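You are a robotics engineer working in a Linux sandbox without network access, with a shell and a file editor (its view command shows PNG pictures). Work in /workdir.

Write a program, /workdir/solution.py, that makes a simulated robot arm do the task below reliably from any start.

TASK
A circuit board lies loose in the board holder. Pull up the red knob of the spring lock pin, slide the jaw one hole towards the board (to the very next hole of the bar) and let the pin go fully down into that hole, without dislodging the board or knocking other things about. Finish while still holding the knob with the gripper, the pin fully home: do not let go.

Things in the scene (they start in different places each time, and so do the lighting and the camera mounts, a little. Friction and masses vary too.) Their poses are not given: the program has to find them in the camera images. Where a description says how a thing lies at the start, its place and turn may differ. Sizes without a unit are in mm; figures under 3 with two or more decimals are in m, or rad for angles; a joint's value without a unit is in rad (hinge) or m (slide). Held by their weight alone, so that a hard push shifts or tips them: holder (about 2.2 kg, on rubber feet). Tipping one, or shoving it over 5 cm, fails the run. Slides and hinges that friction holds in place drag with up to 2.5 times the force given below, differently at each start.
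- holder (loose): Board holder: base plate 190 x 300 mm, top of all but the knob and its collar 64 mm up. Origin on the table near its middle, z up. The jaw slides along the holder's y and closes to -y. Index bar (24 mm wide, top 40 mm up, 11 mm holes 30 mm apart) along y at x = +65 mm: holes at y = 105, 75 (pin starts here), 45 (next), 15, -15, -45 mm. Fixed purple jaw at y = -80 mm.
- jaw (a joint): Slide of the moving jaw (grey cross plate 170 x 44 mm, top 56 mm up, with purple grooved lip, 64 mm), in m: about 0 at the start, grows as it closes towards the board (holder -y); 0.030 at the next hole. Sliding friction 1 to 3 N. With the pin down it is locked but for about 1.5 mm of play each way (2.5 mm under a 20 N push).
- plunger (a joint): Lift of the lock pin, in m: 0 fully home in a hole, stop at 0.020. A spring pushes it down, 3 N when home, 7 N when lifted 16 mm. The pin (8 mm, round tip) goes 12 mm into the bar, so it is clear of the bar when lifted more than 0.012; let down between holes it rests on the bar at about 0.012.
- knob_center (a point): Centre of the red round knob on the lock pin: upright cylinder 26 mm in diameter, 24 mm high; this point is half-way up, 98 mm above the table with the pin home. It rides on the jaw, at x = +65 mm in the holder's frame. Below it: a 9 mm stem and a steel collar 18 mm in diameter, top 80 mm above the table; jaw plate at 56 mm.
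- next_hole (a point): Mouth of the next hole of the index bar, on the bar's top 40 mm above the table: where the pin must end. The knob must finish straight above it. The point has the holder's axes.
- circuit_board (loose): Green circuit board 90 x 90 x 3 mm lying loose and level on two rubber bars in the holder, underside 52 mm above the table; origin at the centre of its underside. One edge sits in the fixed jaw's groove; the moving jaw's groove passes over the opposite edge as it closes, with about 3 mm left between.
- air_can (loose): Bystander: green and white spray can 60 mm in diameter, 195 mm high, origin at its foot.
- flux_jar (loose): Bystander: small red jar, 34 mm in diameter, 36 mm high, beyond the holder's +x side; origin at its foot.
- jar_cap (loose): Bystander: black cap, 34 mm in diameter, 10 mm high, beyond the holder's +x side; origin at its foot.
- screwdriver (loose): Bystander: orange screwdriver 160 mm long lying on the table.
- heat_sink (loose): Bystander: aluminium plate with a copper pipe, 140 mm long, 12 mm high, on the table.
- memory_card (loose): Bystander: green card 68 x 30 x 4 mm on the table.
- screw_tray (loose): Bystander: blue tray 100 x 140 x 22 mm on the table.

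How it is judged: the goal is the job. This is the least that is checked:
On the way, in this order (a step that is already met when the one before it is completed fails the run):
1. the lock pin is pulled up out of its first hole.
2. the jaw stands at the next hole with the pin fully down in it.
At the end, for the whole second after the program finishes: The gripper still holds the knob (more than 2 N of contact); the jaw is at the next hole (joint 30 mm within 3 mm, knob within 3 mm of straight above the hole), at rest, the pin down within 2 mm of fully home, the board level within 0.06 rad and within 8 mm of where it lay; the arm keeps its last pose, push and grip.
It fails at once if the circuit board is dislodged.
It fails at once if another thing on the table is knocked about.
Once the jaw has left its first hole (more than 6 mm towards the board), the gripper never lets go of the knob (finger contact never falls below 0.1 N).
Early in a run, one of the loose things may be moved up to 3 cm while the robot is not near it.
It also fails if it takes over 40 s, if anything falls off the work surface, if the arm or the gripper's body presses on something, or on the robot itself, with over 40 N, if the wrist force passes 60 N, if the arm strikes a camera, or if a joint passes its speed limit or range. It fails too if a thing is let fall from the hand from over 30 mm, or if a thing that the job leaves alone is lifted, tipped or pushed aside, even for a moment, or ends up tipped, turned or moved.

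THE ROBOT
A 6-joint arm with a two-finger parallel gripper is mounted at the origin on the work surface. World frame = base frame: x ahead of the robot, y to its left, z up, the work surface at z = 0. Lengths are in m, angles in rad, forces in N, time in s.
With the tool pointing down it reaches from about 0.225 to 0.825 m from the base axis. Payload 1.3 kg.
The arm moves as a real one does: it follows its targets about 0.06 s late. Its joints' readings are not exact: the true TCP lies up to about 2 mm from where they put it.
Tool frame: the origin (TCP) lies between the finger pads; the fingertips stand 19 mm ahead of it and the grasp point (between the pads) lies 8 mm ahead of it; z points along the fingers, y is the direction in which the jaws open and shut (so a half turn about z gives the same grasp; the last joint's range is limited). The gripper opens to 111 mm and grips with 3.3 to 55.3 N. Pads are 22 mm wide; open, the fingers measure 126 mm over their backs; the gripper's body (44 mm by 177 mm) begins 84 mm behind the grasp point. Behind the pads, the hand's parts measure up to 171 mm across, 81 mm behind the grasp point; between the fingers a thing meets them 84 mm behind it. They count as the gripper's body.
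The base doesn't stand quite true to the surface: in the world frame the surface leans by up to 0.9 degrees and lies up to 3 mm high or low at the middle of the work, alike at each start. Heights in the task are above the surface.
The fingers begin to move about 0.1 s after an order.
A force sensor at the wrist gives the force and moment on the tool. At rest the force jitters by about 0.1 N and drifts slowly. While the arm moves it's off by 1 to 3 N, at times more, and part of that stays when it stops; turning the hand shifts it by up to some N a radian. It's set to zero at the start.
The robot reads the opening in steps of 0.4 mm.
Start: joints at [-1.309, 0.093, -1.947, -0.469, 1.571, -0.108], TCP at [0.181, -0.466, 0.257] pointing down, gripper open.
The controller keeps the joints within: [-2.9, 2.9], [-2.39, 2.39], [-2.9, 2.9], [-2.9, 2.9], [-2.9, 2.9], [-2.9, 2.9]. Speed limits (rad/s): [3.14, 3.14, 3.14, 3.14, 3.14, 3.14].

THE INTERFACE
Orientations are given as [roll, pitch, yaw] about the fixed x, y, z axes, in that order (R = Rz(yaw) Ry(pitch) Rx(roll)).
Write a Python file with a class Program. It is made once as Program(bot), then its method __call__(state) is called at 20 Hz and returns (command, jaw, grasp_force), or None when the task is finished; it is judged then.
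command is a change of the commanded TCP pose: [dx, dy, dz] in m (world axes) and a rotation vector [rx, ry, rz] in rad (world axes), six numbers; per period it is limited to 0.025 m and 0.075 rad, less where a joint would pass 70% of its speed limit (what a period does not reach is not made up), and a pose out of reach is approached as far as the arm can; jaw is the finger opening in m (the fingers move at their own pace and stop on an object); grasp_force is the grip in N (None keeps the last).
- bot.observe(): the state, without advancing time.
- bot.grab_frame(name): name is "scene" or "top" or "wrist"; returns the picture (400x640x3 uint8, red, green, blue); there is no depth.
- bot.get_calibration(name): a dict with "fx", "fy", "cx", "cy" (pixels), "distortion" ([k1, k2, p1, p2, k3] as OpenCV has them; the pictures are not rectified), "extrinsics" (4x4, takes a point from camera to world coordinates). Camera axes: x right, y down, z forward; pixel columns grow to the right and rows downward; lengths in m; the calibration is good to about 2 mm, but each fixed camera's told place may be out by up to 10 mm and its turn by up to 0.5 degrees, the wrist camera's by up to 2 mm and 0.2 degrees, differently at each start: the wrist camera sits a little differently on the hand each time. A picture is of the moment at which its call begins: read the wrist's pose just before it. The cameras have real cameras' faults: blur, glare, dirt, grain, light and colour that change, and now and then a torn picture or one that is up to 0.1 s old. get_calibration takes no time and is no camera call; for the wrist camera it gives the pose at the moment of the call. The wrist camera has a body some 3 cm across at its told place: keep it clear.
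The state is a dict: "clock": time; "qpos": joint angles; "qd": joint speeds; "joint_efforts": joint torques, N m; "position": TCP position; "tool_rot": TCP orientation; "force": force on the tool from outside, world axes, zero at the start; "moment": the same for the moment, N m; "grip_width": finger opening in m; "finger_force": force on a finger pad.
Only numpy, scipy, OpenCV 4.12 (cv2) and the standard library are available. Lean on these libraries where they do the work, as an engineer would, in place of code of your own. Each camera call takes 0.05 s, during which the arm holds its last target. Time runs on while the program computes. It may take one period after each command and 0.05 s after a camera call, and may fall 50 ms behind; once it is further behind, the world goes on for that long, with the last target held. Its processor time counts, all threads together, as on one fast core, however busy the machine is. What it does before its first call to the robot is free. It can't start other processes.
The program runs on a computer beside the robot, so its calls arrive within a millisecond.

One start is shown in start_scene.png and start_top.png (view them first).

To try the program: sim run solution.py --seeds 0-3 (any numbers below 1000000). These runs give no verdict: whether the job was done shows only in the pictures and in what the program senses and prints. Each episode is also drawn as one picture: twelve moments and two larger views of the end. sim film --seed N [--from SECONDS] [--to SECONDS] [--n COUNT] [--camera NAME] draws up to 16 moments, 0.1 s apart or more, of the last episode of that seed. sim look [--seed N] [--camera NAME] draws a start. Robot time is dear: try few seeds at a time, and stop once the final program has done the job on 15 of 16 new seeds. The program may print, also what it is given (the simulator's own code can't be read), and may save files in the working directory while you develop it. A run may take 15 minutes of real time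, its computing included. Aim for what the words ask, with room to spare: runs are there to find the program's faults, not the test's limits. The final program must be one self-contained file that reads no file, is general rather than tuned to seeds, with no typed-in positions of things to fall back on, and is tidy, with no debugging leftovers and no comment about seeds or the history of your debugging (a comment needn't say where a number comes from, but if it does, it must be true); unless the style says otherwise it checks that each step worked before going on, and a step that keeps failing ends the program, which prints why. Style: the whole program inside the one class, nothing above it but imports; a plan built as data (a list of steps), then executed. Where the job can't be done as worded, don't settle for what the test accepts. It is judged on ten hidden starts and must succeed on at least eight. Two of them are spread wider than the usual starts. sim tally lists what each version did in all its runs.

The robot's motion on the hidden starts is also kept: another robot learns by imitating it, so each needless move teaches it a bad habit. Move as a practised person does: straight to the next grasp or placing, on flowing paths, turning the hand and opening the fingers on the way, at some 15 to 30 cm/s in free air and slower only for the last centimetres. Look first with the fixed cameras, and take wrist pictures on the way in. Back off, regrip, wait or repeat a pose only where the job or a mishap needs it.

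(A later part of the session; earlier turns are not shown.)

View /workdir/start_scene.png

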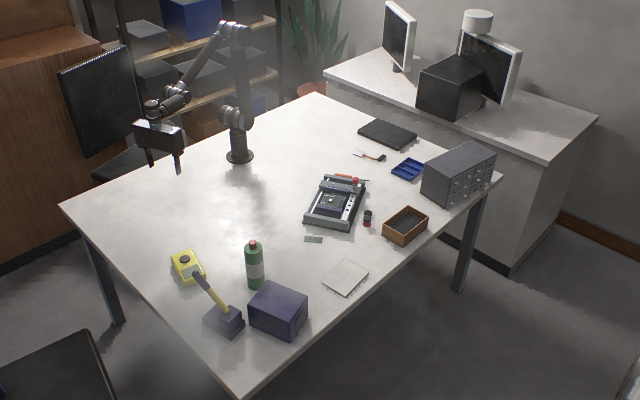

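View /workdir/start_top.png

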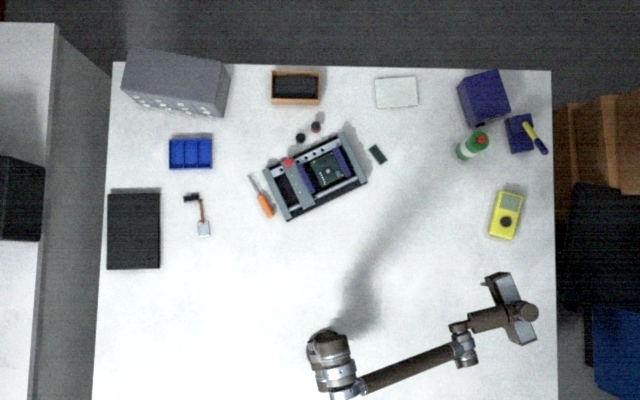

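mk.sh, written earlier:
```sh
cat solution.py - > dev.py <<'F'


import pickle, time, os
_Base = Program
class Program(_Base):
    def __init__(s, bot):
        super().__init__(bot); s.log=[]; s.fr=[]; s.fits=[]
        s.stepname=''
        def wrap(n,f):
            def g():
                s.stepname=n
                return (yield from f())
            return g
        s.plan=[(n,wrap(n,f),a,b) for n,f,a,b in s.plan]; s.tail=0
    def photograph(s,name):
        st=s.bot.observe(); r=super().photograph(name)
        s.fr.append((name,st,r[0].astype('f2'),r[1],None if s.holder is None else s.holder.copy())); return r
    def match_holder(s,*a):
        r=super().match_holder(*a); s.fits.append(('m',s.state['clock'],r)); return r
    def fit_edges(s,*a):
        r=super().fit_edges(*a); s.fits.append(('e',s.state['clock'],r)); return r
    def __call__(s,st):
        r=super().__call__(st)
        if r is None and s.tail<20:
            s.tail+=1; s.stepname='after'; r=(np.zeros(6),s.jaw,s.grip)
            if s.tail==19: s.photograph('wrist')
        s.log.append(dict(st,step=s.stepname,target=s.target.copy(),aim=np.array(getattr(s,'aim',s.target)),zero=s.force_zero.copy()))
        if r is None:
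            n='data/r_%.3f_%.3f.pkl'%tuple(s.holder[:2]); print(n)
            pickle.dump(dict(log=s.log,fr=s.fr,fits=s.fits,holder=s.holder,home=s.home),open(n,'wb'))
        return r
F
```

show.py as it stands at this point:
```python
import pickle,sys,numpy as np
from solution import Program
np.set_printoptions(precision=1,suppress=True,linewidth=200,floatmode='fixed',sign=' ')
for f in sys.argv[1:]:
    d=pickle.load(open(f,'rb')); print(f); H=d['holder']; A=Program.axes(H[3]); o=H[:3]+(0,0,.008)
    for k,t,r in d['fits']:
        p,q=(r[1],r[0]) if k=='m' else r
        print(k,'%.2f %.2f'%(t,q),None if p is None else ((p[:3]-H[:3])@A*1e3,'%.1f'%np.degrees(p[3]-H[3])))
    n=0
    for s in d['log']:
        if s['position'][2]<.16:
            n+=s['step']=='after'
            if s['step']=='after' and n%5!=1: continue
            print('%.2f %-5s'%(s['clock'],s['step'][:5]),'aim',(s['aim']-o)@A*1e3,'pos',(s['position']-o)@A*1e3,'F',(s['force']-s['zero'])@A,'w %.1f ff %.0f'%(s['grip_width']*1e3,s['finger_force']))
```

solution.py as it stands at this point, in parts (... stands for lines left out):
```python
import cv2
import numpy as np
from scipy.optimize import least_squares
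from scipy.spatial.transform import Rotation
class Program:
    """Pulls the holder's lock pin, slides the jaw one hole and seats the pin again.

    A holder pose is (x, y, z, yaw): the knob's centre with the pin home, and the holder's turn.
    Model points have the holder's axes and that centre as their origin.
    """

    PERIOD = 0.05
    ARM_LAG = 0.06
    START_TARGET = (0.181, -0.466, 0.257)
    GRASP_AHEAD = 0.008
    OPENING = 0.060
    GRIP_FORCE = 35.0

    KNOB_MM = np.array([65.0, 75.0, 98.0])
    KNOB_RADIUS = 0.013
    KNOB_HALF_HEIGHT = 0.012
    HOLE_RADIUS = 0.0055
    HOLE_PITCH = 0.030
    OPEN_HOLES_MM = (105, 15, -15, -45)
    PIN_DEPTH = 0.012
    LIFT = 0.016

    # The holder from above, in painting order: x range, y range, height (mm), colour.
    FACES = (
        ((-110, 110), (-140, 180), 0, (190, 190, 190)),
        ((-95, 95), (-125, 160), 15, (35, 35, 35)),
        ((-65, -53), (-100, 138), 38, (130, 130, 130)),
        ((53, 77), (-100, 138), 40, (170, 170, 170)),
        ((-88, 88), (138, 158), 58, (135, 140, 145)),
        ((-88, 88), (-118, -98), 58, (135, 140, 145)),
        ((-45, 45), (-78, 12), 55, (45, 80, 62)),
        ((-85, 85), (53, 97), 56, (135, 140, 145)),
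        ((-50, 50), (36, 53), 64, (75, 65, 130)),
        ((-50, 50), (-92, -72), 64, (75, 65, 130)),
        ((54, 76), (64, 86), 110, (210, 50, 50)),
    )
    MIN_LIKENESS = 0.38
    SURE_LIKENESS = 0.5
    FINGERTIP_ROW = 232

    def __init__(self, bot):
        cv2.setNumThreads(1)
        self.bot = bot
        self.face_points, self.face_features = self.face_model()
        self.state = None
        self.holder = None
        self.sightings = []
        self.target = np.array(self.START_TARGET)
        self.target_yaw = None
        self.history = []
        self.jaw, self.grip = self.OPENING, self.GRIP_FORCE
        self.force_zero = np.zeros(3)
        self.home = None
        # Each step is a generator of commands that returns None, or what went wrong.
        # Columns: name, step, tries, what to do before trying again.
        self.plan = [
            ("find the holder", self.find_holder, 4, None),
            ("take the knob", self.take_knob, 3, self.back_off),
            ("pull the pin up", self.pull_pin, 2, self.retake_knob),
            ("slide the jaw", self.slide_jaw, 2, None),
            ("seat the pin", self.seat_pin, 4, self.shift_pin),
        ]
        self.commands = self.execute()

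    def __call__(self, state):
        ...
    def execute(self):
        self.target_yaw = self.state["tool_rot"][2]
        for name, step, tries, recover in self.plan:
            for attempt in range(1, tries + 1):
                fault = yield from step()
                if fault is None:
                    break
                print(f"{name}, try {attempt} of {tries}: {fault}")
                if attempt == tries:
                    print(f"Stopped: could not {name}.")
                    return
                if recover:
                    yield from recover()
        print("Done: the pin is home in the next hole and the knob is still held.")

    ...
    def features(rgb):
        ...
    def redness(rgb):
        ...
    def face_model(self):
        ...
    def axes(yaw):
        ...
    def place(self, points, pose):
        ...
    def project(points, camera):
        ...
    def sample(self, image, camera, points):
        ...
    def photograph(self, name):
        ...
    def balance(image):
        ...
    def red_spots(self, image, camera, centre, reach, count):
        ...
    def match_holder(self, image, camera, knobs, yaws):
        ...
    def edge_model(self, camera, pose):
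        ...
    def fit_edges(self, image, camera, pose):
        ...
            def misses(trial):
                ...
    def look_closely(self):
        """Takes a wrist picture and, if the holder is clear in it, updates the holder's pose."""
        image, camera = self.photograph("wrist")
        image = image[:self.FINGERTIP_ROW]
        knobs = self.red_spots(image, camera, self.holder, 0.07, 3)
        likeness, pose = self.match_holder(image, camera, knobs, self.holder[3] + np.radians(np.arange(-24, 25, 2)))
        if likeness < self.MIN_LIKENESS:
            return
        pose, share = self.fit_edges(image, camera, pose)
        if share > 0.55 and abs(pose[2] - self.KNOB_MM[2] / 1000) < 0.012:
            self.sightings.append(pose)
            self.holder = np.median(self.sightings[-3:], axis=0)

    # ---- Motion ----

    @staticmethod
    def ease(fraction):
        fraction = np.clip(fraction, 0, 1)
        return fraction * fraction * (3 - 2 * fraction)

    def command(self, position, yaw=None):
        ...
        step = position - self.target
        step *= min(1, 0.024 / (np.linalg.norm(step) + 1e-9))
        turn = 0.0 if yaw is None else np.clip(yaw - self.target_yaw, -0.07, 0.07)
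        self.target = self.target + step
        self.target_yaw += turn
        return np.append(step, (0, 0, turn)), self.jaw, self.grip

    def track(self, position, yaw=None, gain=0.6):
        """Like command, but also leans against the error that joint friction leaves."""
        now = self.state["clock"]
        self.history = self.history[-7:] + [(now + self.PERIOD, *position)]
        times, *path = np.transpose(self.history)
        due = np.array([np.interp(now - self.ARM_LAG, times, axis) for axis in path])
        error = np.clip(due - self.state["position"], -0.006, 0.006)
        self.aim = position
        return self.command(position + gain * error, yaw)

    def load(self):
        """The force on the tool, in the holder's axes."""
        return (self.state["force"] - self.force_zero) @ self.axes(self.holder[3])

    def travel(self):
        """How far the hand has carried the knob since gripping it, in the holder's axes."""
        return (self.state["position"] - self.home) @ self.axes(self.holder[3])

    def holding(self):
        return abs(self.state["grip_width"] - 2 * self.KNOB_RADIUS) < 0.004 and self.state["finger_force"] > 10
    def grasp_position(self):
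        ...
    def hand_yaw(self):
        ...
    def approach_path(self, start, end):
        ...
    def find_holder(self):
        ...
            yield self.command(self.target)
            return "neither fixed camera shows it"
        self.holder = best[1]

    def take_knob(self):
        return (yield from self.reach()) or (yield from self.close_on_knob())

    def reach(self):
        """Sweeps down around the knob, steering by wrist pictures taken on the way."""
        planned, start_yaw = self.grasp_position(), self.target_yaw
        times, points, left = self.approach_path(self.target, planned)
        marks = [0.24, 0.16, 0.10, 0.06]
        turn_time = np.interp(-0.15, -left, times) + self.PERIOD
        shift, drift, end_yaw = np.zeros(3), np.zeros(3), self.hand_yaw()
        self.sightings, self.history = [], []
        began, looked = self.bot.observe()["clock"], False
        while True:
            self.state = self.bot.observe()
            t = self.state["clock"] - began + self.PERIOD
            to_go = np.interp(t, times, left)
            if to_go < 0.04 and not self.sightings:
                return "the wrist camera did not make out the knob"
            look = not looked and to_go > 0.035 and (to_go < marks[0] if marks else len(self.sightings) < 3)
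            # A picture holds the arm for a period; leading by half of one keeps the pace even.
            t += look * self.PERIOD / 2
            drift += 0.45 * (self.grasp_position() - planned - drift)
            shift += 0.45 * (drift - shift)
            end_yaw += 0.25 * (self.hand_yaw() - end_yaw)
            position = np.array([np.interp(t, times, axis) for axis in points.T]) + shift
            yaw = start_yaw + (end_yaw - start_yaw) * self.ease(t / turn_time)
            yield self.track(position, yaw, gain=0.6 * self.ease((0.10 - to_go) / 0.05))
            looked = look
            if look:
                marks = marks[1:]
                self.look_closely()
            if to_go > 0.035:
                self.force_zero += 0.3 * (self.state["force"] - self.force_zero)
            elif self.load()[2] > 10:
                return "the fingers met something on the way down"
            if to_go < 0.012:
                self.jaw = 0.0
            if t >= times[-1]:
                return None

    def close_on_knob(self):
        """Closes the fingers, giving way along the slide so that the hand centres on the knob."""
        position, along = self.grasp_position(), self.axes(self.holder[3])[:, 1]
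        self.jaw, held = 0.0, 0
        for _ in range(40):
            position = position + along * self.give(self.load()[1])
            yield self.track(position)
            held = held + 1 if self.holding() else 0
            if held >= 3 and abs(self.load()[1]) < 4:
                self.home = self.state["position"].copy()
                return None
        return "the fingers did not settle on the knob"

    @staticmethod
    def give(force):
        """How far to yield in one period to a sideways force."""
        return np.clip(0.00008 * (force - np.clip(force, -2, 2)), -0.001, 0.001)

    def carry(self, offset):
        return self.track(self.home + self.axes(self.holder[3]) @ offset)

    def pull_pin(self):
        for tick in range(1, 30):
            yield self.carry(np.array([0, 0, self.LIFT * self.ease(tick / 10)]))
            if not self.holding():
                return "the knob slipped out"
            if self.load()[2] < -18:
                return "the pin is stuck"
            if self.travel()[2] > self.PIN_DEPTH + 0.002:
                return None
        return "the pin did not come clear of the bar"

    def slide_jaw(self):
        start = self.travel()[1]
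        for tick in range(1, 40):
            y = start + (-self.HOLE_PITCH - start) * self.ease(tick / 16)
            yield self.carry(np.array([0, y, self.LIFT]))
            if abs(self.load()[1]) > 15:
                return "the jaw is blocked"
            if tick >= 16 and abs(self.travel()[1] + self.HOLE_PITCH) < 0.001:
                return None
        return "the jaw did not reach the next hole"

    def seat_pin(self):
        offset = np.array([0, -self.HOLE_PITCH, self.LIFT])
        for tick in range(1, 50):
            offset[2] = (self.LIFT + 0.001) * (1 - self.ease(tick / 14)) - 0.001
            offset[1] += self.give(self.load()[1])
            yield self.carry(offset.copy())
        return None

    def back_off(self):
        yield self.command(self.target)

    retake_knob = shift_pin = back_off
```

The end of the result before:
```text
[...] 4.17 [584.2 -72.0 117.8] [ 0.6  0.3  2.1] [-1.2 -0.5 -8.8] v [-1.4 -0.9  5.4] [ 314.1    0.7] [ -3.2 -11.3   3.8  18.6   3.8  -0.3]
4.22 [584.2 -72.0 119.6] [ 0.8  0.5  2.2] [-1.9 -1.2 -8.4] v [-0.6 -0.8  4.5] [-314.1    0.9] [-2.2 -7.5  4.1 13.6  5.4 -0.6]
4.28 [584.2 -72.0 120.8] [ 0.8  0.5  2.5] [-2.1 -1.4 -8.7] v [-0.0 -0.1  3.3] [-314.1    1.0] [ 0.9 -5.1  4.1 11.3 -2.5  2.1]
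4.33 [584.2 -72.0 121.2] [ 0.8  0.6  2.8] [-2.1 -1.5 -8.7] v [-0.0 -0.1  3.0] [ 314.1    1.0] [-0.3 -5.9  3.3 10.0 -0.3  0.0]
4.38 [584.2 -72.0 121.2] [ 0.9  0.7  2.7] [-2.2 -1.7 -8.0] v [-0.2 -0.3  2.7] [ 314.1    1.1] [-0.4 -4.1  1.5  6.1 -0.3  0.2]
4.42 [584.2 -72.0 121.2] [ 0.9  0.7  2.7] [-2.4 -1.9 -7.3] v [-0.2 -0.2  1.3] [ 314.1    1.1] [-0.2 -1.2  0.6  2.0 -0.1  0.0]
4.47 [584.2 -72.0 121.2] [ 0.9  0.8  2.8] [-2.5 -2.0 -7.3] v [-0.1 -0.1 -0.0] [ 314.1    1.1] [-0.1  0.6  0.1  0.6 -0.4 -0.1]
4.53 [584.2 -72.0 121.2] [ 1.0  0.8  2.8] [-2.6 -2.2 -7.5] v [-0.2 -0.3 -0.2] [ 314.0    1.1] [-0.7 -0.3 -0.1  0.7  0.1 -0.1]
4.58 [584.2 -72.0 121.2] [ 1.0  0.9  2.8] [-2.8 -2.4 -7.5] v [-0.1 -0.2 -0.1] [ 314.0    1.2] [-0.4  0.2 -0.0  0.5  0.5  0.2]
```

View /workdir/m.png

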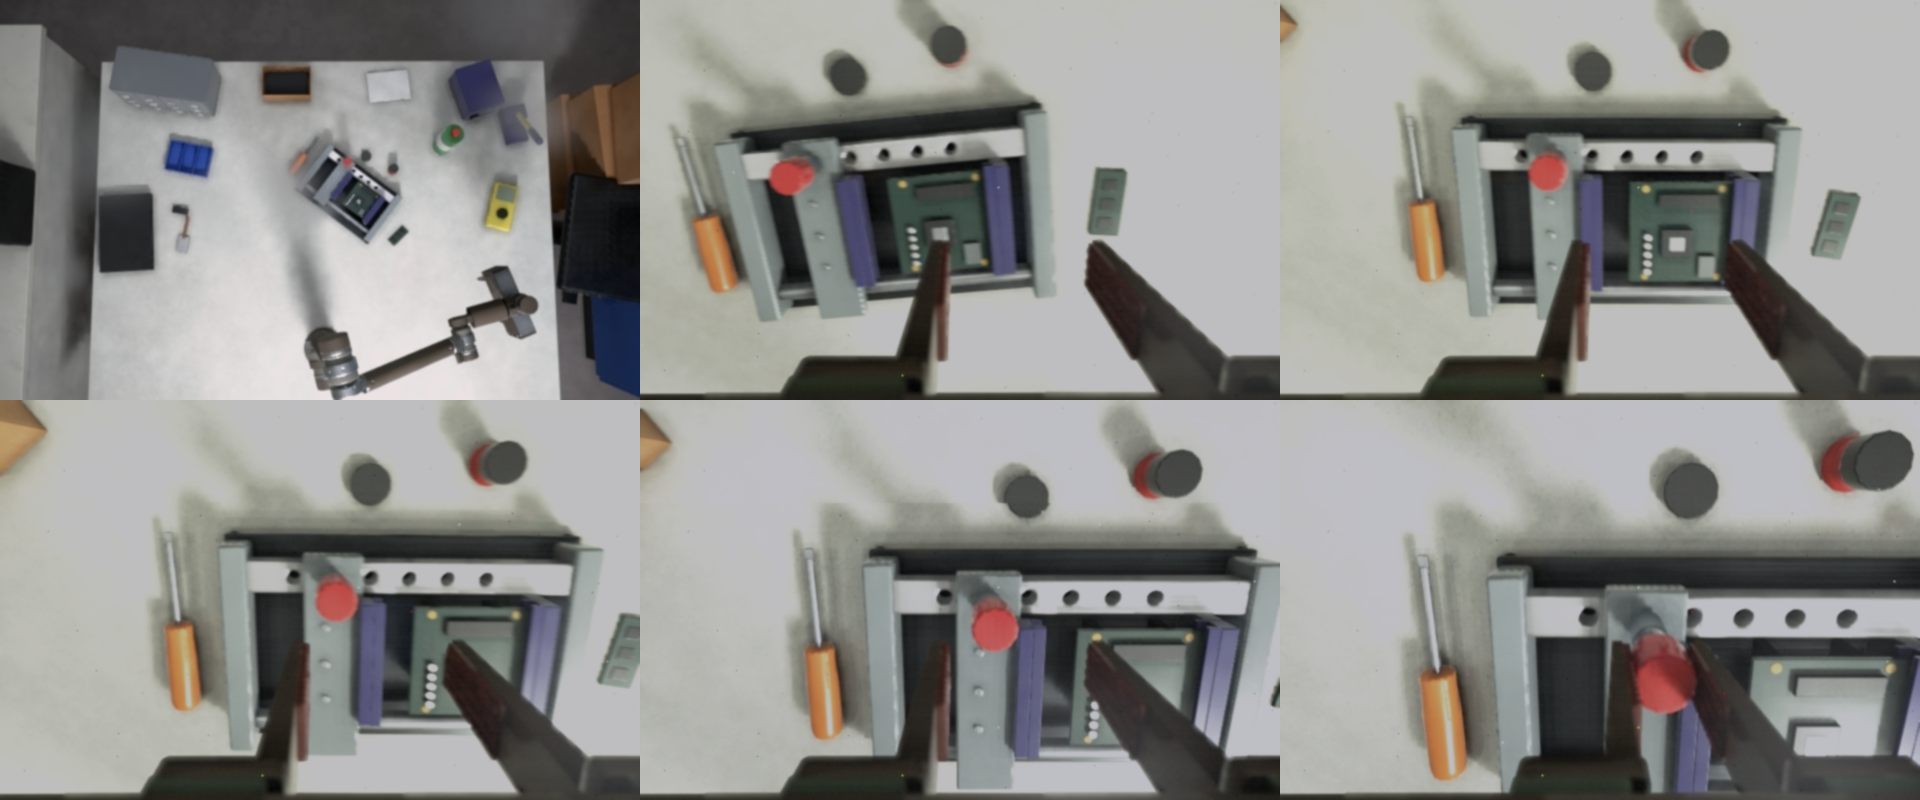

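```bash
cd /workdir; python3 - <<'E'
s=open('solution.py').read()
a=s.index("    def track(self"); b=s.index("    def load(self")
s=s[:a]+'''    def nudge(self, step):
        """Moves the target by a step in the holder's axes, easing into changes of pace."""
        self.pace += 0.6 * (np.asarray(step) - self.pace)
        return self.command(self.target + self.axes(self.holder[3]) @ self.pace)

    @staticmethod
    def chase(gap):
        """One period's step to close a measured gap: under load the arm stops short of its target."""
        return np.clip(0.18 * gap, -0.003, 0.003)

    @staticmethod
    def give(force):
        """One period's step to yield to a sideways force."""
        return np.clip(0.00008 * (force - np.clip(force, -1.5, 1.5)), -0.001, 0.001)

'''+s[b:]
a=s.index("    def reach(self")
s=s[:a]+'''    def reach(self):
        """Sweeps down around the knob, steering by wrist pictures taken on the way."""
        planned, start_yaw = self.grasp_position(), self.target_yaw
        times, points, left = self.approach_path(self.target, planned)
        turn_time = np.interp(-0.15, -left, times) + 0.3
        shift, drift, end_yaw = np.zeros(3), np.zeros(3), self.hand_yaw()
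        self.sightings, next_look = [], 0.17
        for t in np.arange(0, times[-1], self.PERIOD) + self.PERIOD:
            to_go = np.interp(t, times, left)
            if 0.025 < to_go < next_look and not self.sightings_agree():
                next_look = to_go * (0.65 if self.look_closely() else 0.85)
            if to_go < 0.06 and not self.sightings:
                return "the wrist camera did not make out the knob"
            if to_go > 0.035:
                self.follow_force_zero()
            elif self.load()[2] > 10:
                return "the fingers met something on the way down"
            if to_go < 0.010:
                self.jaw = 0.0
            drift += 0.45 * (self.grasp_position() - planned - drift)
            shift += 0.45 * (drift - shift)
            end_yaw += 0.25 * (self.hand_yaw() - end_yaw)
            position = np.array([np.interp(t, times, axis) for axis in points.T]) + shift
            yield self.command(position, start_yaw + (end_yaw - start_yaw) * self.ease(t / turn_time))

    def close_on_knob(self):
        """Closes the fingers along the slide, and lets the hand centre itself on the knob."""
        self.pace, held = np.zeros(3), 0
        for _ in range(40):
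            if self.state["grip_width"] > 2 * self.KNOB_RADIUS + 0.010:
                self.follow_force_zero()
            held = held + 1 if self.holding() else 0
            if held >= 2 and abs(self.load()[1]) < 4:
                self.home = self.state["position"].copy()
                return None
            yield self.nudge([*self.give(self.load()[:2]), 0])
        return "the fingers did not settle on the knob"

    def pull_pin(self):
        for _ in range(50):
            if not self.holding():
                return "the knob slipped out"
            if self.load()[2] < -18:
                return "the pin is stuck"
            if self.travel()[2] > self.CLEAR_LIFT:
                return None
            yield self.nudge([*self.give(self.load()[:2]), self.chase(self.lift - self.travel()[2])])
        return "the pin did not come clear of the bar"

    def slide_jaw(self):
        for _ in range(70):
            load, gap = self.load(), (0, self.hole_y, self.lift) - self.travel()
            if not self.holding():
                return "the knob slipped out"
            if abs(load[1]) > 14:
                return "the jaw is blocked"
            if abs(gap[1]) < 0.002:
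                return None
            yield self.nudge([self.give(load[0]), *self.chase(gap[1:])])
        return "the jaw did not reach the next hole"

    def seat_pin(self):
        """Lowers the knob until it bears on its collar; once in the hole, the pin leads the hand."""
        for _ in range(70):
            load, (_, y, z) = self.load(), self.travel()
            if not self.holding():
                return "the knob slipped out"
            if load[2] > (1.0 if z < 0.001 else 8.0):
                break
            along = self.give(load[1]) if z < self.PIN_DEPTH - 0.001 else self.chase(self.hole_y - y)
            yield self.nudge([self.give(load[0]), along, self.chase(-0.003 - z)])
        self.pace = np.zeros(3)
        for _ in range(3):
            yield self.command(self.target)
        _, y, z = self.travel()
        if z > 0.0015:
            return f"the pin stopped {z * 1000:.1f} mm short of home"
        if abs(y + self.HOLE_PITCH) > 0.006 or not self.holding():
            return "the knob is not held over the next hole"

    # ---- Recoveries ----

    def back_off(self):
        """Lets go and rises for a fresh approach; only used while the jaw is at its first hole."""
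        self.jaw = self.OPENING
        for _ in range(20):
            if self.state["grip_width"] > self.OPENING - 0.015:
                break
            yield self.command(self.target)
        start = self.target
        rise = np.array([0, 0, self.START_TARGET[2] - start[2]])
        for tick in range(1, 19):
            yield self.command(start + rise * self.ease(tick / 18))

    def retake_knob(self):
        yield from self.back_off()
        return (yield from self.take_knob())

    def lift_higher(self):
        """Takes the side load off the pin and raises it nearly to its stop."""
        self.lift = self.LIFT + 0.002
        for _ in range(16):
            yield self.nudge([*self.give(self.load()[:2]), self.chase(self.lift - self.travel()[2])])

    def shift_pin(self):
        """Lifts the pin off the bar and moves it to the next place to try."""
        self.hole_y = -self.HOLE_PITCH + next(self.search)
        return (yield from self.pull_pin()) or (yield from self.slide_jaw())
'''
s=s.replace('''    def travel(self):''','''    def follow_force_zero(self):
        self.force_zero += 0.3 * (self.state["force"] - self.force_zero)

    def travel(self):''')
s=s.replace("""        self.history = []
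""","""        self.pace = np.zeros(3)
""")
s=s.replace("""        self.home = None
""","""        self.home = None
        self.lift, self.hole_y = self.LIFT, -self.HOLE_PITCH
        self.search = iter((0.0035, -0.0035, 0.0))
""")
s=s.replace("    ARM_LAG = 0.06\n","").replace("    LIFT = 0.016\n","    CLEAR_LIFT = 0.014\n    LIFT = 0.017\n").replace("MIN_LIKENESS = 0.38","MIN_LIKENESS = 0.35")
s=s.replace("self.slide_jaw, 2, None","self.slide_jaw, 2, self.lift_higher")
s=s.replace('''                if recover:
                    yield from recover()
''','''                fault = (yield from recover()) if recover else None
                if fault:
                    print(f"Stopped: could not {name}: {fault}.")
                    return
''')
s=s.replace('''        if likeness < self.MIN_LIKENESS:
            return
        pose, share = self.fit_edges(image, camera, pose)
        if share > 0.55 and abs(pose[2] - self.KNOB_MM[2] / 1000) < 0.012:
            self.sightings.append(pose)
            self.holder = np.median(self.sightings[-3:], axis=0)
''','''        if likeness < self.MIN_LIKENESS:
            return False
        pose, share = self.fit_edges(image, camera, pose)
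        if share < 0.5 or abs(pose[2] - self.KNOB_MM[2] / 1000) > 0.012:
            return False
        self.sightings.append(pose)
        self.holder = np.median(self.sightings[-3:], axis=0)
        return True

    def sightings_agree(self):
        """Whether the last two wrist pictures agree, as they do unless one is stale or torn."""
        recent = self.sightings[-2:]
        return len(recent) == 2 and np.linalg.norm(recent[0][:3] - recent[1][:3]) < 0.0015
''')
open('solution.py','w').write(s)
E
sed -i "s/'aim',(s\['aim'\]-o)/'tgt',(s['target']-o)/" show.py; rm data/r_*; sh mk.sh; sim run dev.py --seeds 0-1; python3 show.py data/r_*
```

```text
seed 0: ran (8.67 s, 0.07 s of it while the program computed)
  peaks (forces smoothed over 0.04 s; joint_speed as a share of its limit): {'wrist_N': 10.76, 'joint_speed': 0.19}
  printed:
    Done: the pin is home in the next hole and the knob is still held.
    data/r_0.586_-0.073.pkl
seed 1: ran (10.67 s, 0.07 s of it while the program computed)
  peaks (forces smoothed over 0.04 s; joint_speed as a share of its limit): {'wrist_N': 14.86, 'joint_speed': 0.23}
  printed:
    seat the pin, try 1 of 4: the pin stopped 10.0 mm short of home
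    Done: the pin is home in the next hole and the knob is still held.
    data/r_0.536_0.146.pkl
seed 0 drawn, picture: /workdir/pics/film_6_0.png
seed 1 drawn, picture: /workdir/pics/film_6_1.png
2 run
data/r_0.536_0.146.pkl
m 0.00 0.71 (array([  2.0,  16.2,   2.6]), '-2.0')
m 2.57 0.73 (array([ 1.6, -1.0,  2.6]), '-2.0')
e 2.57 0.76 (array([ 1.4, -0.3, -3.0]), '0.2')
m 2.97 0.66 (array([ 1.4, -0.3, -3.0]), '-1.8')
e 2.97 0.88 (array([-0.1, -0.1,  0.0]), '0.0')
m 3.32 0.51 (array([ 5.0, -1.0, -1.5]), '-3.9')
e 3.32 0.87 (array([-0.2,  0.2,  0.9]), '-0.1')
3.57 take  tgt [ 0.1 -0.0 42.7] pos [  0.6   0.0  54.4] F [-0.4  0.2 -1.8] w 59.8 ff 0
3.62 take  tgt [ 0.1 -0.0 38.3] pos [  0.4   0.4  49.0] F [ 0.4 -0.5 -0.7] w 59.8 ff 0
3.67 take  tgt [ 0.0 -0.0 34.0] pos [  0.6   0.3  44.4] F [ 0.0  0.3 -0.1] w 59.8 ff 0
3.72 take  tgt [ 0.0 -0.0 30.0] pos [  0.4   0.4  39.7] F [ 0.7 -0.2  0.3] w 59.8 ff 0
3.77 take  tgt [ 0.0 -0.0 26.1] pos [  0.2   0.6  35.1] F [ 1.0  0.3 -0.1] w 59.8 ff 0
3.82 take  tgt [ 0.0 -0.0 22.4] pos [  0.2   0.6  30.9] F [ 0.9 -0.2  0.1] w 59.8 ff 0
3.87 take  tgt [ 0.0 -0.0 18.9] pos [  0.2   0.7  27.0] F [ 0.0  0.1 -0.1] w 59.8 ff 0
3.92 take  tgt [ 0.0 -0.0 15.5] pos [  0.1   0.7  23.2] F [-0.2  0.7 -0.3] w 59.8 ff 0
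3.97 take  tgt [ 0.0 -0.0 12.3] pos [  0.1   0.7  19.6] F [ 0.1  0.4 -0.9] w 59.8 ff 0
4.02 take  tgt [ 0.0 -0.0  9.3] pos [  0.1   0.8  16.3] F [ 0.2  0.4 -0.0] w 59.8 ff 0
4.07 take  tgt [ 0.0 -0.0  6.4] pos [  0.1   0.8  13.0] F [ 0.8  0.4  0.6] w 59.8 ff 0
4.12 take  tgt [ 0.0 -0.0  3.9] pos [  0.1   0.8  10.0] F [ 0.7 -0.5  0.7] w 59.8 ff 0
4.17 take  tgt [ 0.0 -0.0  2.0] pos [ 0.0  0.8  7.1] F [ 0.3  0.1  0.5] w 56.7 ff 0
4.22 take  tgt [ 0.0 -0.0  0.7] pos [-0.1  0.9  4.5] F [ 0.2 -0.6  0.3] w 50.2 ff 0
4.27 take  tgt [ 0.0 -0.0  0.0] pos [-0.2  0.9  2.4] F [ 0.6 -0.6  0.4] w 42.8 ff 0
4.32 take  tgt [ 0.0 -0.0 -0.0] pos [-0.1  0.9  1.1] F [ 0.5 -0.3  0.2] w 35.1 ff 0
4.37 take  tgt [ 0.0 -0.1 -0.0] pos [-0.7 -1.0  0.7] F [ 1.6 -3.0 -0.1] w 27.0 ff 1
4.42 take  tgt [ 0.0 -0.1 -0.0] pos [-0.7 -1.6  0.7] F [ 0.8 -0.1  0.6] w 25.5 ff 35
4.47 pull  tgt [ 0.0 -0.1  1.8] pos [-0.7 -1.7  0.7] F [-0.4  1.2  1.3] w 25.5 ff 35
4.52 pull  tgt [ 0.0 -0.1  4.3] pos [-0.7 -1.7  0.7] F [ 0.2  0.5  1.2] w 25.5 ff 35
4.57 pull  tgt [ 0.0 -0.1  7.1] pos [-0.7 -1.6  0.7] F [ 2.2 -1.9  0.0] w 25.5 ff 35
4.62 pull  tgt [ 0.3 -0.2 10.1] pos [-0.9 -1.1  0.8] F [ 7.4 -3.4 -3.0] w 25.5 ff 35
4.67 pull  tgt [ 0.6 -0.3 13.0] pos [-2.3 -0.4  1.4] F [ 5.2 -2.2 -4.0] w 25.5 ff 35
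4.72 pull  tgt [ 0.9 -0.4 15.8] pos [-3.2 -0.1  2.7] F [ 4.9 -2.0 -4.2] w 25.5 ff 35
4.77 pull  tgt [ 1.2 -0.5 18.2] pos [-3.3  0.0  5.2] F [ 4.5 -3.1 -4.5] w 25.5 ff 35
4.82 pull  tgt [ 1.4 -0.5 20.3] pos [-3.3 -0.0  8.2] F [ 3.7 -1.7 -5.1] w 25.5 ff 35
4.87 pull  tgt [ 1.6 -0.5 21.8] pos [-3.2 -0.0 11.0] F [ 3.6 -1.5 -5.6] w 25.5 ff 35
4.92 pull  tgt [ 1.7 -0.5 22.9] pos [-3.2 -0.0 13.5] F [ 2.1 -1.0 -6.4] w 25.5 ff 35
4.97 slide tgt [ 1.7 -2.4 23.5] pos [-3.2 -0.1 15.5] F [ 1.0 -1.6 -6.6] w 25.5 ff 35
5.02 slide tgt [ 1.7 -4.9 23.8] pos [-3.1 -0.1 17.0] F [-0.1 -0.9 -6.5] w 25.5 ff 35
5.07 slide tgt [ 1.7 -7.7 24.0] pos [-3.1 -0.1 17.8] F [-1.8  0.5 -6.9] w 25.5 ff 35
5.12 slide tgt [  1.6 -10.6  24.0] pos [-3.0 -0.1 17.8] F [-3.3  1.8 -7.2] w 25.5 ff 35
5.17 slide tgt [  1.5 -13.6  24.0] pos [-2.4 -0.8 18.3] F [-3.5  3.9 -7.5] w 25.5 ff 35
5.22 slide tgt [  1.4 -16.6  23.7] pos [-0.7 -2.9 20.2] F [-1.3  4.2 -8.5] w 25.5 ff 35
5.27 slide tgt [  1.5 -19.6  23.1] pos [ 0.9 -6.0 21.8] F [  3.2   1.8 -13.9] w 25.5 ff 35
5.32 slide tgt [  1.5 -22.6  22.3] pos [ 1.4 -9.1 23.5] F [  0.7   3.8 -12.6] w 25.5 ff 35
5.37 slide tgt [  1.5 -25.6  21.2] pos [  2.0 -12.9  24.7] F [  0.9   3.2 -12.0] w 25.5 ff 35
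5.42 slide tgt [  1.5 -28.4  20.0] pos [  1.9 -16.7  24.2] F [  1.1   3.4 -13.1] w 25.5 ff 35
5.47 slide tgt [  1.5 -30.7  19.1] pos [  1.0 -20.8  22.5] F [  1.0   3.5 -13.2] w 25.5 ff 35
5.52 slide tgt [  1.5 -32.3  18.4] pos [ -0.1 -25.2  20.7] F [-1.0  3.7 -8.5] w 25.5 ff 35
5.57 slide tgt [  1.5 -33.2  17.7] pos [ -0.2 -29.6  20.9] F [-0.0  1.4 -9.4] w 25.5 ff 35
5.62 seat  tgt [  1.5 -33.5  15.7] pos [  0.6 -32.3  20.6] F [-1.1  3.1 -8.1] w 25.5 ff 35
5.67 seat  tgt [  1.5 -33.4  13.1] pos [  1.1 -33.6  20.3] F [-2.3  2.8 -7.3] w 25.5 ff 35
5.72 seat  tgt [  1.4 -33.1  10.2] pos [  1.3 -34.3  18.4] F [-3.4  3.7 -7.7] w 25.5 ff 35
5.77 seat  tgt [  1.2 -32.6   7.3] pos [  1.4 -35.0  15.9] F [-4.7  3.7 -6.9] w 25.5 ff 35
5.82 seat  tgt [  1.0 -31.9   4.3] pos [  2.3 -36.0  14.0] F [-5.1  3.2 -7.0] w 25.5 ff 35
5.87 seat  tgt [  0.8 -31.1   1.5] pos [  3.7 -36.9  12.8] F [-3.4  1.9 -5.6] w 25.5 ff 35
5.92 seat  tgt [  0.4 -30.7  -1.1] pos [  4.4 -37.3  11.7] F [-6.6  4.4  0.8] w 25.5 ff 35
5.97 seat  tgt [ -0.1 -30.3  -3.6] pos [  5.2 -37.8  11.2] F [-9.5  5.1  6.5] w 25.5 ff 35
6.02 seat  tgt [ -0.1 -30.3  -3.6] pos [  6.4 -38.3  11.0] F [-8.3  4.6  9.7] w 25.5 ff 35
6.07 seat  tgt [ -0.1 -30.3  -3.6] pos [  7.1 -38.7  10.8] F [-9.2  4.1 13.1] w 25.5 ff 35
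6.12 seat  tgt [ -0.1 -30.3  -3.6] pos [  7.2 -38.8  10.7] F [-9.0  4.4 11.8] w 25.5 ff 35
6.17 seat  tgt [ -0.4 -30.2  -2.9] pos [  7.2 -38.8  10.7] F [-9.1  4.3 11.6] w 25.5 ff 35
6.22 seat  tgt [ -0.9 -30.0  -1.8] pos [  7.2 -38.8  10.7] F [-8.9  4.3 11.6] w 25.5 ff 35
6.27 seat  tgt [ -1.5 -29.8  -0.6] pos [  7.2 -38.8  10.7] F [-8.4  4.1 11.6] w 25.5 ff 35
6.32 seat  tgt [ -2.0 -29.6   0.6] pos [  7.2 -38.8  10.7] F [-7.9  3.7 11.5] w 25.5 ff 35
6.37 seat  tgt [ -2.4 -29.5   1.8] pos [  7.1 -38.7  10.8] F [-5.0  2.3  8.0] w 25.5 ff 35
6.42 seat  tgt [ -2.5 -29.4   3.1] pos [  7.0 -38.7  11.0] F [-0.7  0.6  4.3] w 25.5 ff 35
6.47 seat  tgt [ -2.4 -29.4   4.3] pos [  6.9 -38.7  11.2] F [ 4.2 -1.8  0.4] w 25.5 ff 35
6.52 seat  tgt [ -2.1 -29.5   5.4] pos [  6.5 -38.4  11.4] F [ 7.4 -3.7 -0.7] w 25.5 ff 35
6.57 seat  tgt [ -1.8 -29.6   6.5] pos [  5.4 -37.8  11.5] F [ 5.5 -1.9 -0.3] w 25.5 ff 35
6.62 seat  tgt [ -1.4 -29.7   7.6] pos [  4.9 -37.5  11.6] F [ 6.6 -2.7 -1.8] w 25.5 ff 35
6.67 seat  tgt [ -1.1 -29.8   8.7] pos [  4.2 -37.1  11.7] F [ 5.8 -2.7 -1.3] w 25.5 ff 35
6.72 seat  tgt [ -0.8 -29.9   9.8] pos [  3.6 -36.8  11.7] F [ 5.1 -2.7 -1.7] w 25.5 ff 35
6.77 seat  tgt [ -0.5 -29.9  10.9] pos [  3.0 -36.4  11.8] F [ 5.6 -2.6 -2.3] w 25.5 ff 35
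6.82 seat  tgt [ -0.1 -30.0  11.9] pos [  2.3 -36.0  11.8] F [ 5.7 -2.4 -3.5] w 25.5 ff 35
6.87 seat  tgt [  0.2 -30.1  13.0] pos [  1.7 -35.7  11.8] F [ 5.7 -2.1 -3.8] w 25.5 ff 35
6.92 seat  tgt [  0.5 -30.1  14.0] pos [  1.3 -35.5  12.0] F [ 5.0 -1.6 -4.9] w 25.5 ff 35
6.97 seat  tgt [  0.8 -30.1  15.1] pos [  1.0 -35.3  12.1] F [ 4.9 -1.6 -5.0] w 25.5 ff 35
7.02 seat  tgt [  1.1 -30.2  16.0] pos [  0.6 -35.2  12.4] F [ 5.0 -2.3 -6.0] w 25.5 ff 35
7.07 seat  tgt [  1.3 -30.2  16.9] pos [  0.1 -34.8  12.9] F [ 4.4 -2.7 -6.3] w 25.5 ff 35
7.12 seat  tgt [  1.6 -30.3  17.7] pos [ -0.3 -34.6  13.8] F [ 4.2 -1.4 -6.2] w 25.5 ff 35
7.17 seat  tgt [  1.8 -29.6  18.3] pos [ -0.4 -34.5  15.0] F [ 4.2 -1.8 -6.9] w 25.5 ff 35
7.22 seat  tgt [  2.0 -28.7  18.7] pos [ -0.4 -34.4  16.1] F [ 4.4 -2.6 -7.3] w 25.5 ff 35
7.27 seat  tgt [  2.2 -27.6  19.0] pos [ -0.6 -34.4  17.1] F [ 4.0 -3.1 -7.3] w 25.5 ff 35
7.32 seat  tgt [  2.4 -26.6  19.0] pos [ -0.8 -34.2  17.9] F [ 3.6 -2.6 -7.3] w 25.5 ff 35
7.37 seat  tgt [  2.6 -25.5  19.0] pos [ -0.9 -34.1  18.5] F [ 3.3 -3.1 -7.2] w 25.5 ff 35
7.42 seat  tgt [  2.6 -24.5  18.8] pos [ -0.9 -33.4  19.0] F [ 1.7 -4.3 -7.3] w 25.5 ff 35
7.47 seat  tgt [  2.7 -23.7  18.6] pos [ -0.8 -31.8  18.8] F [-0.2 -3.9 -7.0] w 25.5 ff 35
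7.52 seat  tgt [  2.6 -23.2  18.5] pos [ -0.7 -30.5  18.7] F [-2.5 -3.0 -7.3] w 25.5 ff 35
7.57 seat  tgt [  2.5 -22.8  16.6] pos [ -0.7 -29.7  18.6] F [-3.9 -3.7 -7.4] w 25.5 ff 35
7.62 seat  tgt [  2.3 -22.6  14.0] pos [ -0.7 -28.5  18.3] F [-3.7 -3.9 -7.6] w 25.5 ff 35
7.67 seat  tgt [  2.2 -22.7  11.2] pos [ -0.4 -26.9  17.8] F [-4.0 -4.1 -7.5] w 25.5 ff 35
7.72 seat  tgt [  2.0 -23.0   8.3] pos [  0.1 -25.9  17.7] F [-3.6 -3.1 -6.7] w 25.5 ff 35
7.77 seat  tgt [  1.8 -23.4   5.3] pos [  1.1 -25.4  16.9] F [-3.9 -3.6 -5.3] w 25.5 ff 35
7.82 seat  tgt [  1.6 -23.9   2.3] pos [  1.7 -25.0  14.4] F [-3.3 -2.3 -4.7] w 25.5 ff 35
7.87 seat  tgt [  1.4 -24.1  -0.3] pos [  1.8 -25.0  11.2] F [-4.3 -2.0 -4.8] w 25.5 ff 35
7.92 seat  tgt [  1.0 -24.2  -2.6] pos [  2.0 -25.3   9.1] F [-8.4 -0.7  1.3] w 25.5 ff 35
7.97 seat  tgt [  0.7 -24.2  -4.6] pos [  2.9 -25.7   7.3] F [-4.9 -1.5  1.0] w 25.5 ff 35
8.02 seat  tgt [  0.5 -24.3  -6.1] pos [  3.0 -25.9   4.7] F [-3.4 -2.2  0.1] w 25.5 ff 35
8.07 seat  tgt [  0.3 -24.3  -7.3] pos [  3.0 -26.0   3.1] F [-4.3 -1.3  0.2] w 25.5 ff 35
8.12 seat  tgt [  0.1 -24.4  -8.2] pos [  3.0 -26.0   1.2] F [-3.1 -3.0  0.4] w 25.5 ff 35
8.17 seat  tgt [  0.1 -24.4  -8.2] pos [  3.0 -26.1   0.5] F [-6.2 -1.8  4.7] w 25.5 ff 35
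8.22 seat  tgt [  0.1 -24.4  -8.2] pos [  3.1 -26.1   0.4] F [-9.2 -0.2  9.8] w 25.5 ff 35
8.27 seat  tgt [  0.1 -24.4  -8.2] pos [  3.1 -26.1   0.3] F [-9.6 -0.0 10.2] w 25.5 ff 35
8.32 after tgt [  0.1 -24.4  -8.2] pos [  3.1 -26.1   0.3] F [-9.6 -0.3 10.1] w 25.5 ff 35
8.57 after tgt [  0.1 -24.4  -8.2] pos [  3.1 -26.1   0.3] F [-9.6 -0.1 10.1] w 25.5 ff 35
8.82 after tgt [  0.1 -24.4  -8.2] pos [  3.1 -26.1   0.3] F [-9.7 -0.2 10.2] w 25.5 ff 35
9.07 after tgt [  0.1 -24.4  -8.2] pos [  3.1 -26.1   0.3] F [-9.6 -0.0 10.2] w 25.5 ff 35
9.37 after tgt [  0.1 -24.4  -8.2] pos [  3.1 -26.1   0.3] F [-9.5 -0.2 10.2] w 25.5 ff 35
data/r_0.586_-0.073.pkl
m 0.00 0.66 (array([ 3.0,  3.4,  0.1]), '-1.7')
m 2.08 0.66 (array([ 1.1, -0.6,  0.1]), '-1.7')
e 2.08 0.67 (array([ 0.2,  0.2,  0.6]), '0.0')
m 2.48 0.61 (array([ 3.0, -0.2,  0.6]), '-2.0')
e 2.48 0.84 (array([-0.8, -0.9,  0.0]), '0.1')
m 2.83 0.47 (array([ 7.2,  3.0,  0.3]), '-4.0')
e 2.83 0.87 (array([-1.5,  1.9, -6.8]), '-0.0')
m 3.12 0.27 (array([ 11.6,   1.5,   0.0]), '-24.0')
m 3.27 0.19 (array([ 14.4,   1.1,   0.0]), '-6.0')
3.08 take  tgt [-0.0 -0.1 41.1] pos [ 1.0 -0.2 52.9] F [-0.6  0.5 -0.5] w 59.8 ff 0
3.12 take  tgt [-0.0 -0.0 36.7] pos [ 0.8 -0.8 47.2] F [-0.1 -0.3 -0.9] w 59.8 ff 0
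3.23 take  tgt [-0.0 -0.0 32.4] pos [ 0.4 -1.7 40.4] F [-0.4 -1.4 -0.5] w 59.8 ff 0
3.27 take  tgt [-0.0 -0.0 28.4] pos [ 2.1 -1.1 39.1] F [ 0.9 -0.0  1.7] w 59.8 ff 0
3.38 take  tgt [-0.0 -0.0 24.6] pos [-0.0 -2.1 31.3] F [-0.9 -1.6 -1.5] w 59.8 ff 0
3.42 take  tgt [-0.0 -0.0 20.9] pos [ 1.5 -1.3 30.1] F [ 0.1 -0.5  1.2] w 59.8 ff 0
3.48 take  tgt [-0.0 -0.0 17.5] pos [ 1.5 -1.2 26.6] F [-0.1 -0.1  0.0] w 59.8 ff 0
3.52 take  tgt [-0.0 -0.0 14.2] pos [ 0.6 -1.5 21.7] F [ 0.2  0.0 -1.2] w 59.8 ff 0
3.58 take  tgt [-0.0 -0.0 11.0] pos [ 0.3 -1.5 17.9] F [ 0.2 -0.6 -0.6] w 59.8 ff 0
3.62 take  tgt [-0.0 -0.0  8.1] pos [ 0.4 -1.2 14.8] F [-0.0 -0.9 -1.2] w 59.8 ff 0
3.67 take  tgt [-0.0 -0.0  5.3] pos [ 0.3 -0.9 11.8] F [-0.2 -1.0 -0.2] w 59.8 ff 0
3.73 take  tgt [-0.0 -0.0  3.0] pos [ 0.1 -0.7  8.7] F [-0.5 -0.8 -0.3] w 59.8 ff 0
3.77 take  tgt [-0.0 -0.0  1.4] pos [ 0.0 -0.6  5.8] F [ 0.4 -0.5 -0.0] w 56.7 ff 0
3.83 take  tgt [-0.0 -0.0  0.4] pos [-0.1 -0.6  3.4] F [ 0.7 -0.1 -0.2] w 50.2 ff 0
3.88 take  tgt [-0.0 -0.0  0.0] pos [-0.2 -0.5  1.7] F [ 0.1 -0.0 -0.2] w 42.8 ff 0
3.92 take  tgt [-0.0 -0.0  0.0] pos [-0.2 -0.5  0.8] F [-0.2 -0.3 -0.5] w 35.1 ff 0
3.98 take  tgt [-0.0 -0.0  0.0] pos [-0.2 -0.4  0.4] F [-0.1 -0.4 -0.3] w 27.0 ff 0
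4.03 take  tgt [-0.0 -0.0  0.0] pos [-0.2 -0.2  0.4] F [-0.0  0.0 -0.5] w 25.5 ff 35
4.08 pull  tgt [-0.0 -0.0  1.8] pos [-0.2 -0.2  0.4] F [ 0.0 -0.0 -0.5] w 25.5 ff 35
4.12 pull  tgt [-0.0 -0.0  4.3] pos [-0.2 -0.2  0.4] F [ 0.0 -0.1 -0.6] w 25.5 ff 35
4.17 pull  tgt [-0.0 -0.0  7.1] pos [-0.2 -0.2  0.4] F [ 0.9  0.3 -0.4] w 25.5 ff 35
4.22 pull  tgt [  0.3   0.1  10.1] pos [-0.3 -0.2  0.5] F [ 6.9  3.2 -3.9] w 25.5 ff 35
4.28 pull  tgt [  0.6   0.2  12.9] pos [-0.7 -0.9  1.5] F [ 6.7  3.3 -3.9] w 25.5 ff 35
4.33 pull  tgt [  0.9   0.3  15.6] pos [-1.0 -1.5  3.2] F [ 5.0  2.8 -4.8] w 25.5 ff 35
4.38 pull  tgt [  1.2   0.4  18.0] pos [-1.0 -1.9  5.1] F [ 4.6  3.2 -5.8] w 25.5 ff 35
4.42 pull  tgt [  1.5   0.5  20.1] pos [-1.0 -1.9  7.1] F [ 5.5  2.8 -6.8] w 25.5 ff 35
4.47 pull  tgt [  1.8   0.7  21.8] pos [-1.0 -1.9  9.1] F [ 5.4  3.5 -6.5] w 25.5 ff 35
4.53 pull  tgt [  2.1   0.8  23.2] pos [-0.9 -1.9 10.9] F [ 5.1  3.2 -6.4] w 25.5 ff 35
4.58 pull  tgt [  2.4   0.9  24.3] pos [-0.9 -1.9 12.2] F [ 5.1  2.8 -6.9] w 25.5 ff 35
4.62 pull  tgt [  2.7   1.0  25.2] pos [-0.9 -1.8 13.2] F [ 5.2  2.5 -6.9] w 25.5 ff 35
4.67 pull  tgt [  3.0   1.1  26.0] pos [-0.9 -1.8 14.0] F [ 4.8  2.1 -7.2] w 25.5 ff 35
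4.72 slide tgt [ 3.2 -0.7 26.6] pos [-0.9 -1.8 14.5] F [ 4.5  2.4 -7.2] w 25.5 ff 35
4.78 slide tgt [ 3.5 -3.2 27.1] pos [-0.9 -1.8 15.0] F [ 4.9  2.2 -7.6] w 25.5 ff 35
4.83 slide tgt [ 3.8 -6.0 27.4] pos [-0.9 -1.8 15.9] F [ 5.2  2.9 -8.3] w 25.5 ff 35
4.88 slide tgt [ 4.0 -8.9 27.6] pos [-0.9 -2.0 17.1] F [ 4.5  2.6 -8.1] w 25.5 ff 35
4.92 slide tgt [  4.3 -11.9  27.6] pos [-0.9 -2.1 18.4] F [ 4.4  2.9 -8.1] w 25.5 ff 35
4.97 slide tgt [  4.5 -14.9  27.3] pos [-1.1 -2.2 19.5] F [ 5.2  4.1 -8.4] w 25.5 ff 35
5.03 slide tgt [  4.8 -17.9  27.0] pos [-1.6 -4.3 19.5] F [ 3.9  4.5 -8.4] w 25.5 ff 35
5.08 slide tgt [  5.0 -20.9  26.8] pos [-1.7 -8.0 18.5] F [ 4.1  2.7 -9.2] w 25.5 ff 35
5.12 slide tgt [  5.1 -23.9  26.6] pos [ -1.7 -11.1  18.0] F [ 2.5  2.2 -8.7] w 25.5 ff 35
5.17 slide tgt [  5.3 -26.8  26.5] pos [ -1.6 -13.7  17.8] F [ 3.7  2.5 -8.6] w 25.5 ff 35
5.22 slide tgt [  5.4 -29.5  26.4] pos [ -1.6 -16.7  18.0] F [ 3.4  3.2 -7.8] w 25.5 ff 35
5.28 slide tgt [  5.5 -31.6  26.2] pos [ -1.5 -19.9  18.3] F [ 2.0  3.1 -8.4] w 25.5 ff 35
5.33 slide tgt [  5.5 -33.3  26.0] pos [ -1.4 -23.3  18.8] F [-0.3  3.2 -9.2] w 25.5 ff 35
5.38 slide tgt [  5.5 -34.3  25.7] pos [ -1.3 -26.3  19.3] F [-1.9  3.1 -8.2] w 25.5 ff 35
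5.42 seat  tgt [  5.4 -34.9  23.8] pos [ -1.2 -28.7  19.7] F [-3.4  2.8 -8.6] w 25.5 ff 35
5.47 seat  tgt [  5.3 -35.1  21.2] pos [ -1.1 -30.3  20.0] F [-4.9  2.5 -8.0] w 25.5 ff 35
5.53 seat  tgt [  5.1 -35.1  18.4] pos [ -0.4 -31.5  19.6] F [-3.3  2.9 -8.2] w 25.5 ff 35
5.58 seat  tgt [  4.9 -34.8  15.5] pos [  0.2 -32.5  19.8] F [-4.2  2.1 -8.0] w 25.5 ff 35
5.62 seat  tgt [  4.6 -34.4  12.5] pos [  1.0 -33.1  19.7] F [-5.2  1.7 -7.8] w 25.5 ff 35
5.67 seat  tgt [  4.4 -33.9   9.5] pos [  1.6 -33.4  18.3] F [-3.9  1.8 -7.2] w 25.5 ff 35
5.72 seat  tgt [  4.2 -33.3   6.5] pos [  1.7 -33.5  15.9] F [-4.3  1.0 -6.4] w 25.5 ff 35
5.78 seat  tgt [  3.9 -32.7   3.7] pos [  1.7 -33.5  13.0] F [-5.3  0.5 -6.4] w 25.5 ff 35
5.83 seat  tgt [  3.6 -32.5   1.1] pos [  1.7 -33.6  10.1] F [-6.0  0.4 -5.6] w 25.5 ff 35
5.88 seat  tgt [  3.2 -32.4  -1.0] pos [  1.7 -33.6   7.4] F [-6.3  0.3 -4.7] w 25.5 ff 35
5.92 seat  tgt [  2.9 -32.3  -2.6] pos [  1.7 -33.6   5.0] F [-6.3  0.5 -3.9] w 25.5 ff 35
5.97 seat  tgt [  2.5 -32.3  -3.9] pos [  1.7 -33.6   3.2] F [-6.4  0.1 -3.9] w 25.5 ff 35
6.03 seat  tgt [  2.1 -32.3  -4.9] pos [  1.7 -33.6   1.8] F [-6.9  0.6 -3.6] w 25.5 ff 35
6.08 seat  tgt [  1.6 -32.3  -5.7] pos [  1.6 -33.7   0.8] F [-6.9  0.9 -3.6] w 25.5 ff 35
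6.12 seat  tgt [  1.1 -32.3  -6.3] pos [  1.7 -33.6   0.7] F [-9.0 -0.3 -0.2] w 25.5 ff 35
6.17 seat  tgt [  1.1 -32.3  -6.3] pos [  1.7 -33.6   0.6] F [-9.6 -0.7  1.5] w 25.5 ff 35
6.22 seat  tgt [  1.1 -32.3  -6.3] pos [  1.7 -33.7   0.6] F [-9.4 -0.8  1.6] w 25.5 ff 35
6.28 seat  tgt [  1.1 -32.3  -6.3] pos [  1.7 -33.7   0.6] F [-9.6 -0.6  1.7] w 25.5 ff 35
6.33 after tgt [  1.1 -32.3  -6.3] pos [  1.7 -33.7   0.6] F [-9.5 -0.7  1.8] w 25.5 ff 35
6.58 after tgt [  1.1 -32.3  -6.3] pos [  1.7 -33.7   0.6] F [-9.6 -0.6  1.7] w 25.5 ff 35
6.83 after tgt [  1.1 -32.3  -6.3] pos [  1.7 -33.7   0.6] F [-9.5 -0.5  1.8] w 25.5 ff 35
7.08 after tgt [  1.1 -32.3  -6.3] pos [  1.7 -33.7   0.6] F [-9.6 -0.6  1.7] w 25.5 ff 35
7.38 after tgt [  1.1 -32.3  -6.3] pos [  1.7 -33.7   0.6] F [-9.5 -0.5  1.7] w 25.5 ff 35
```

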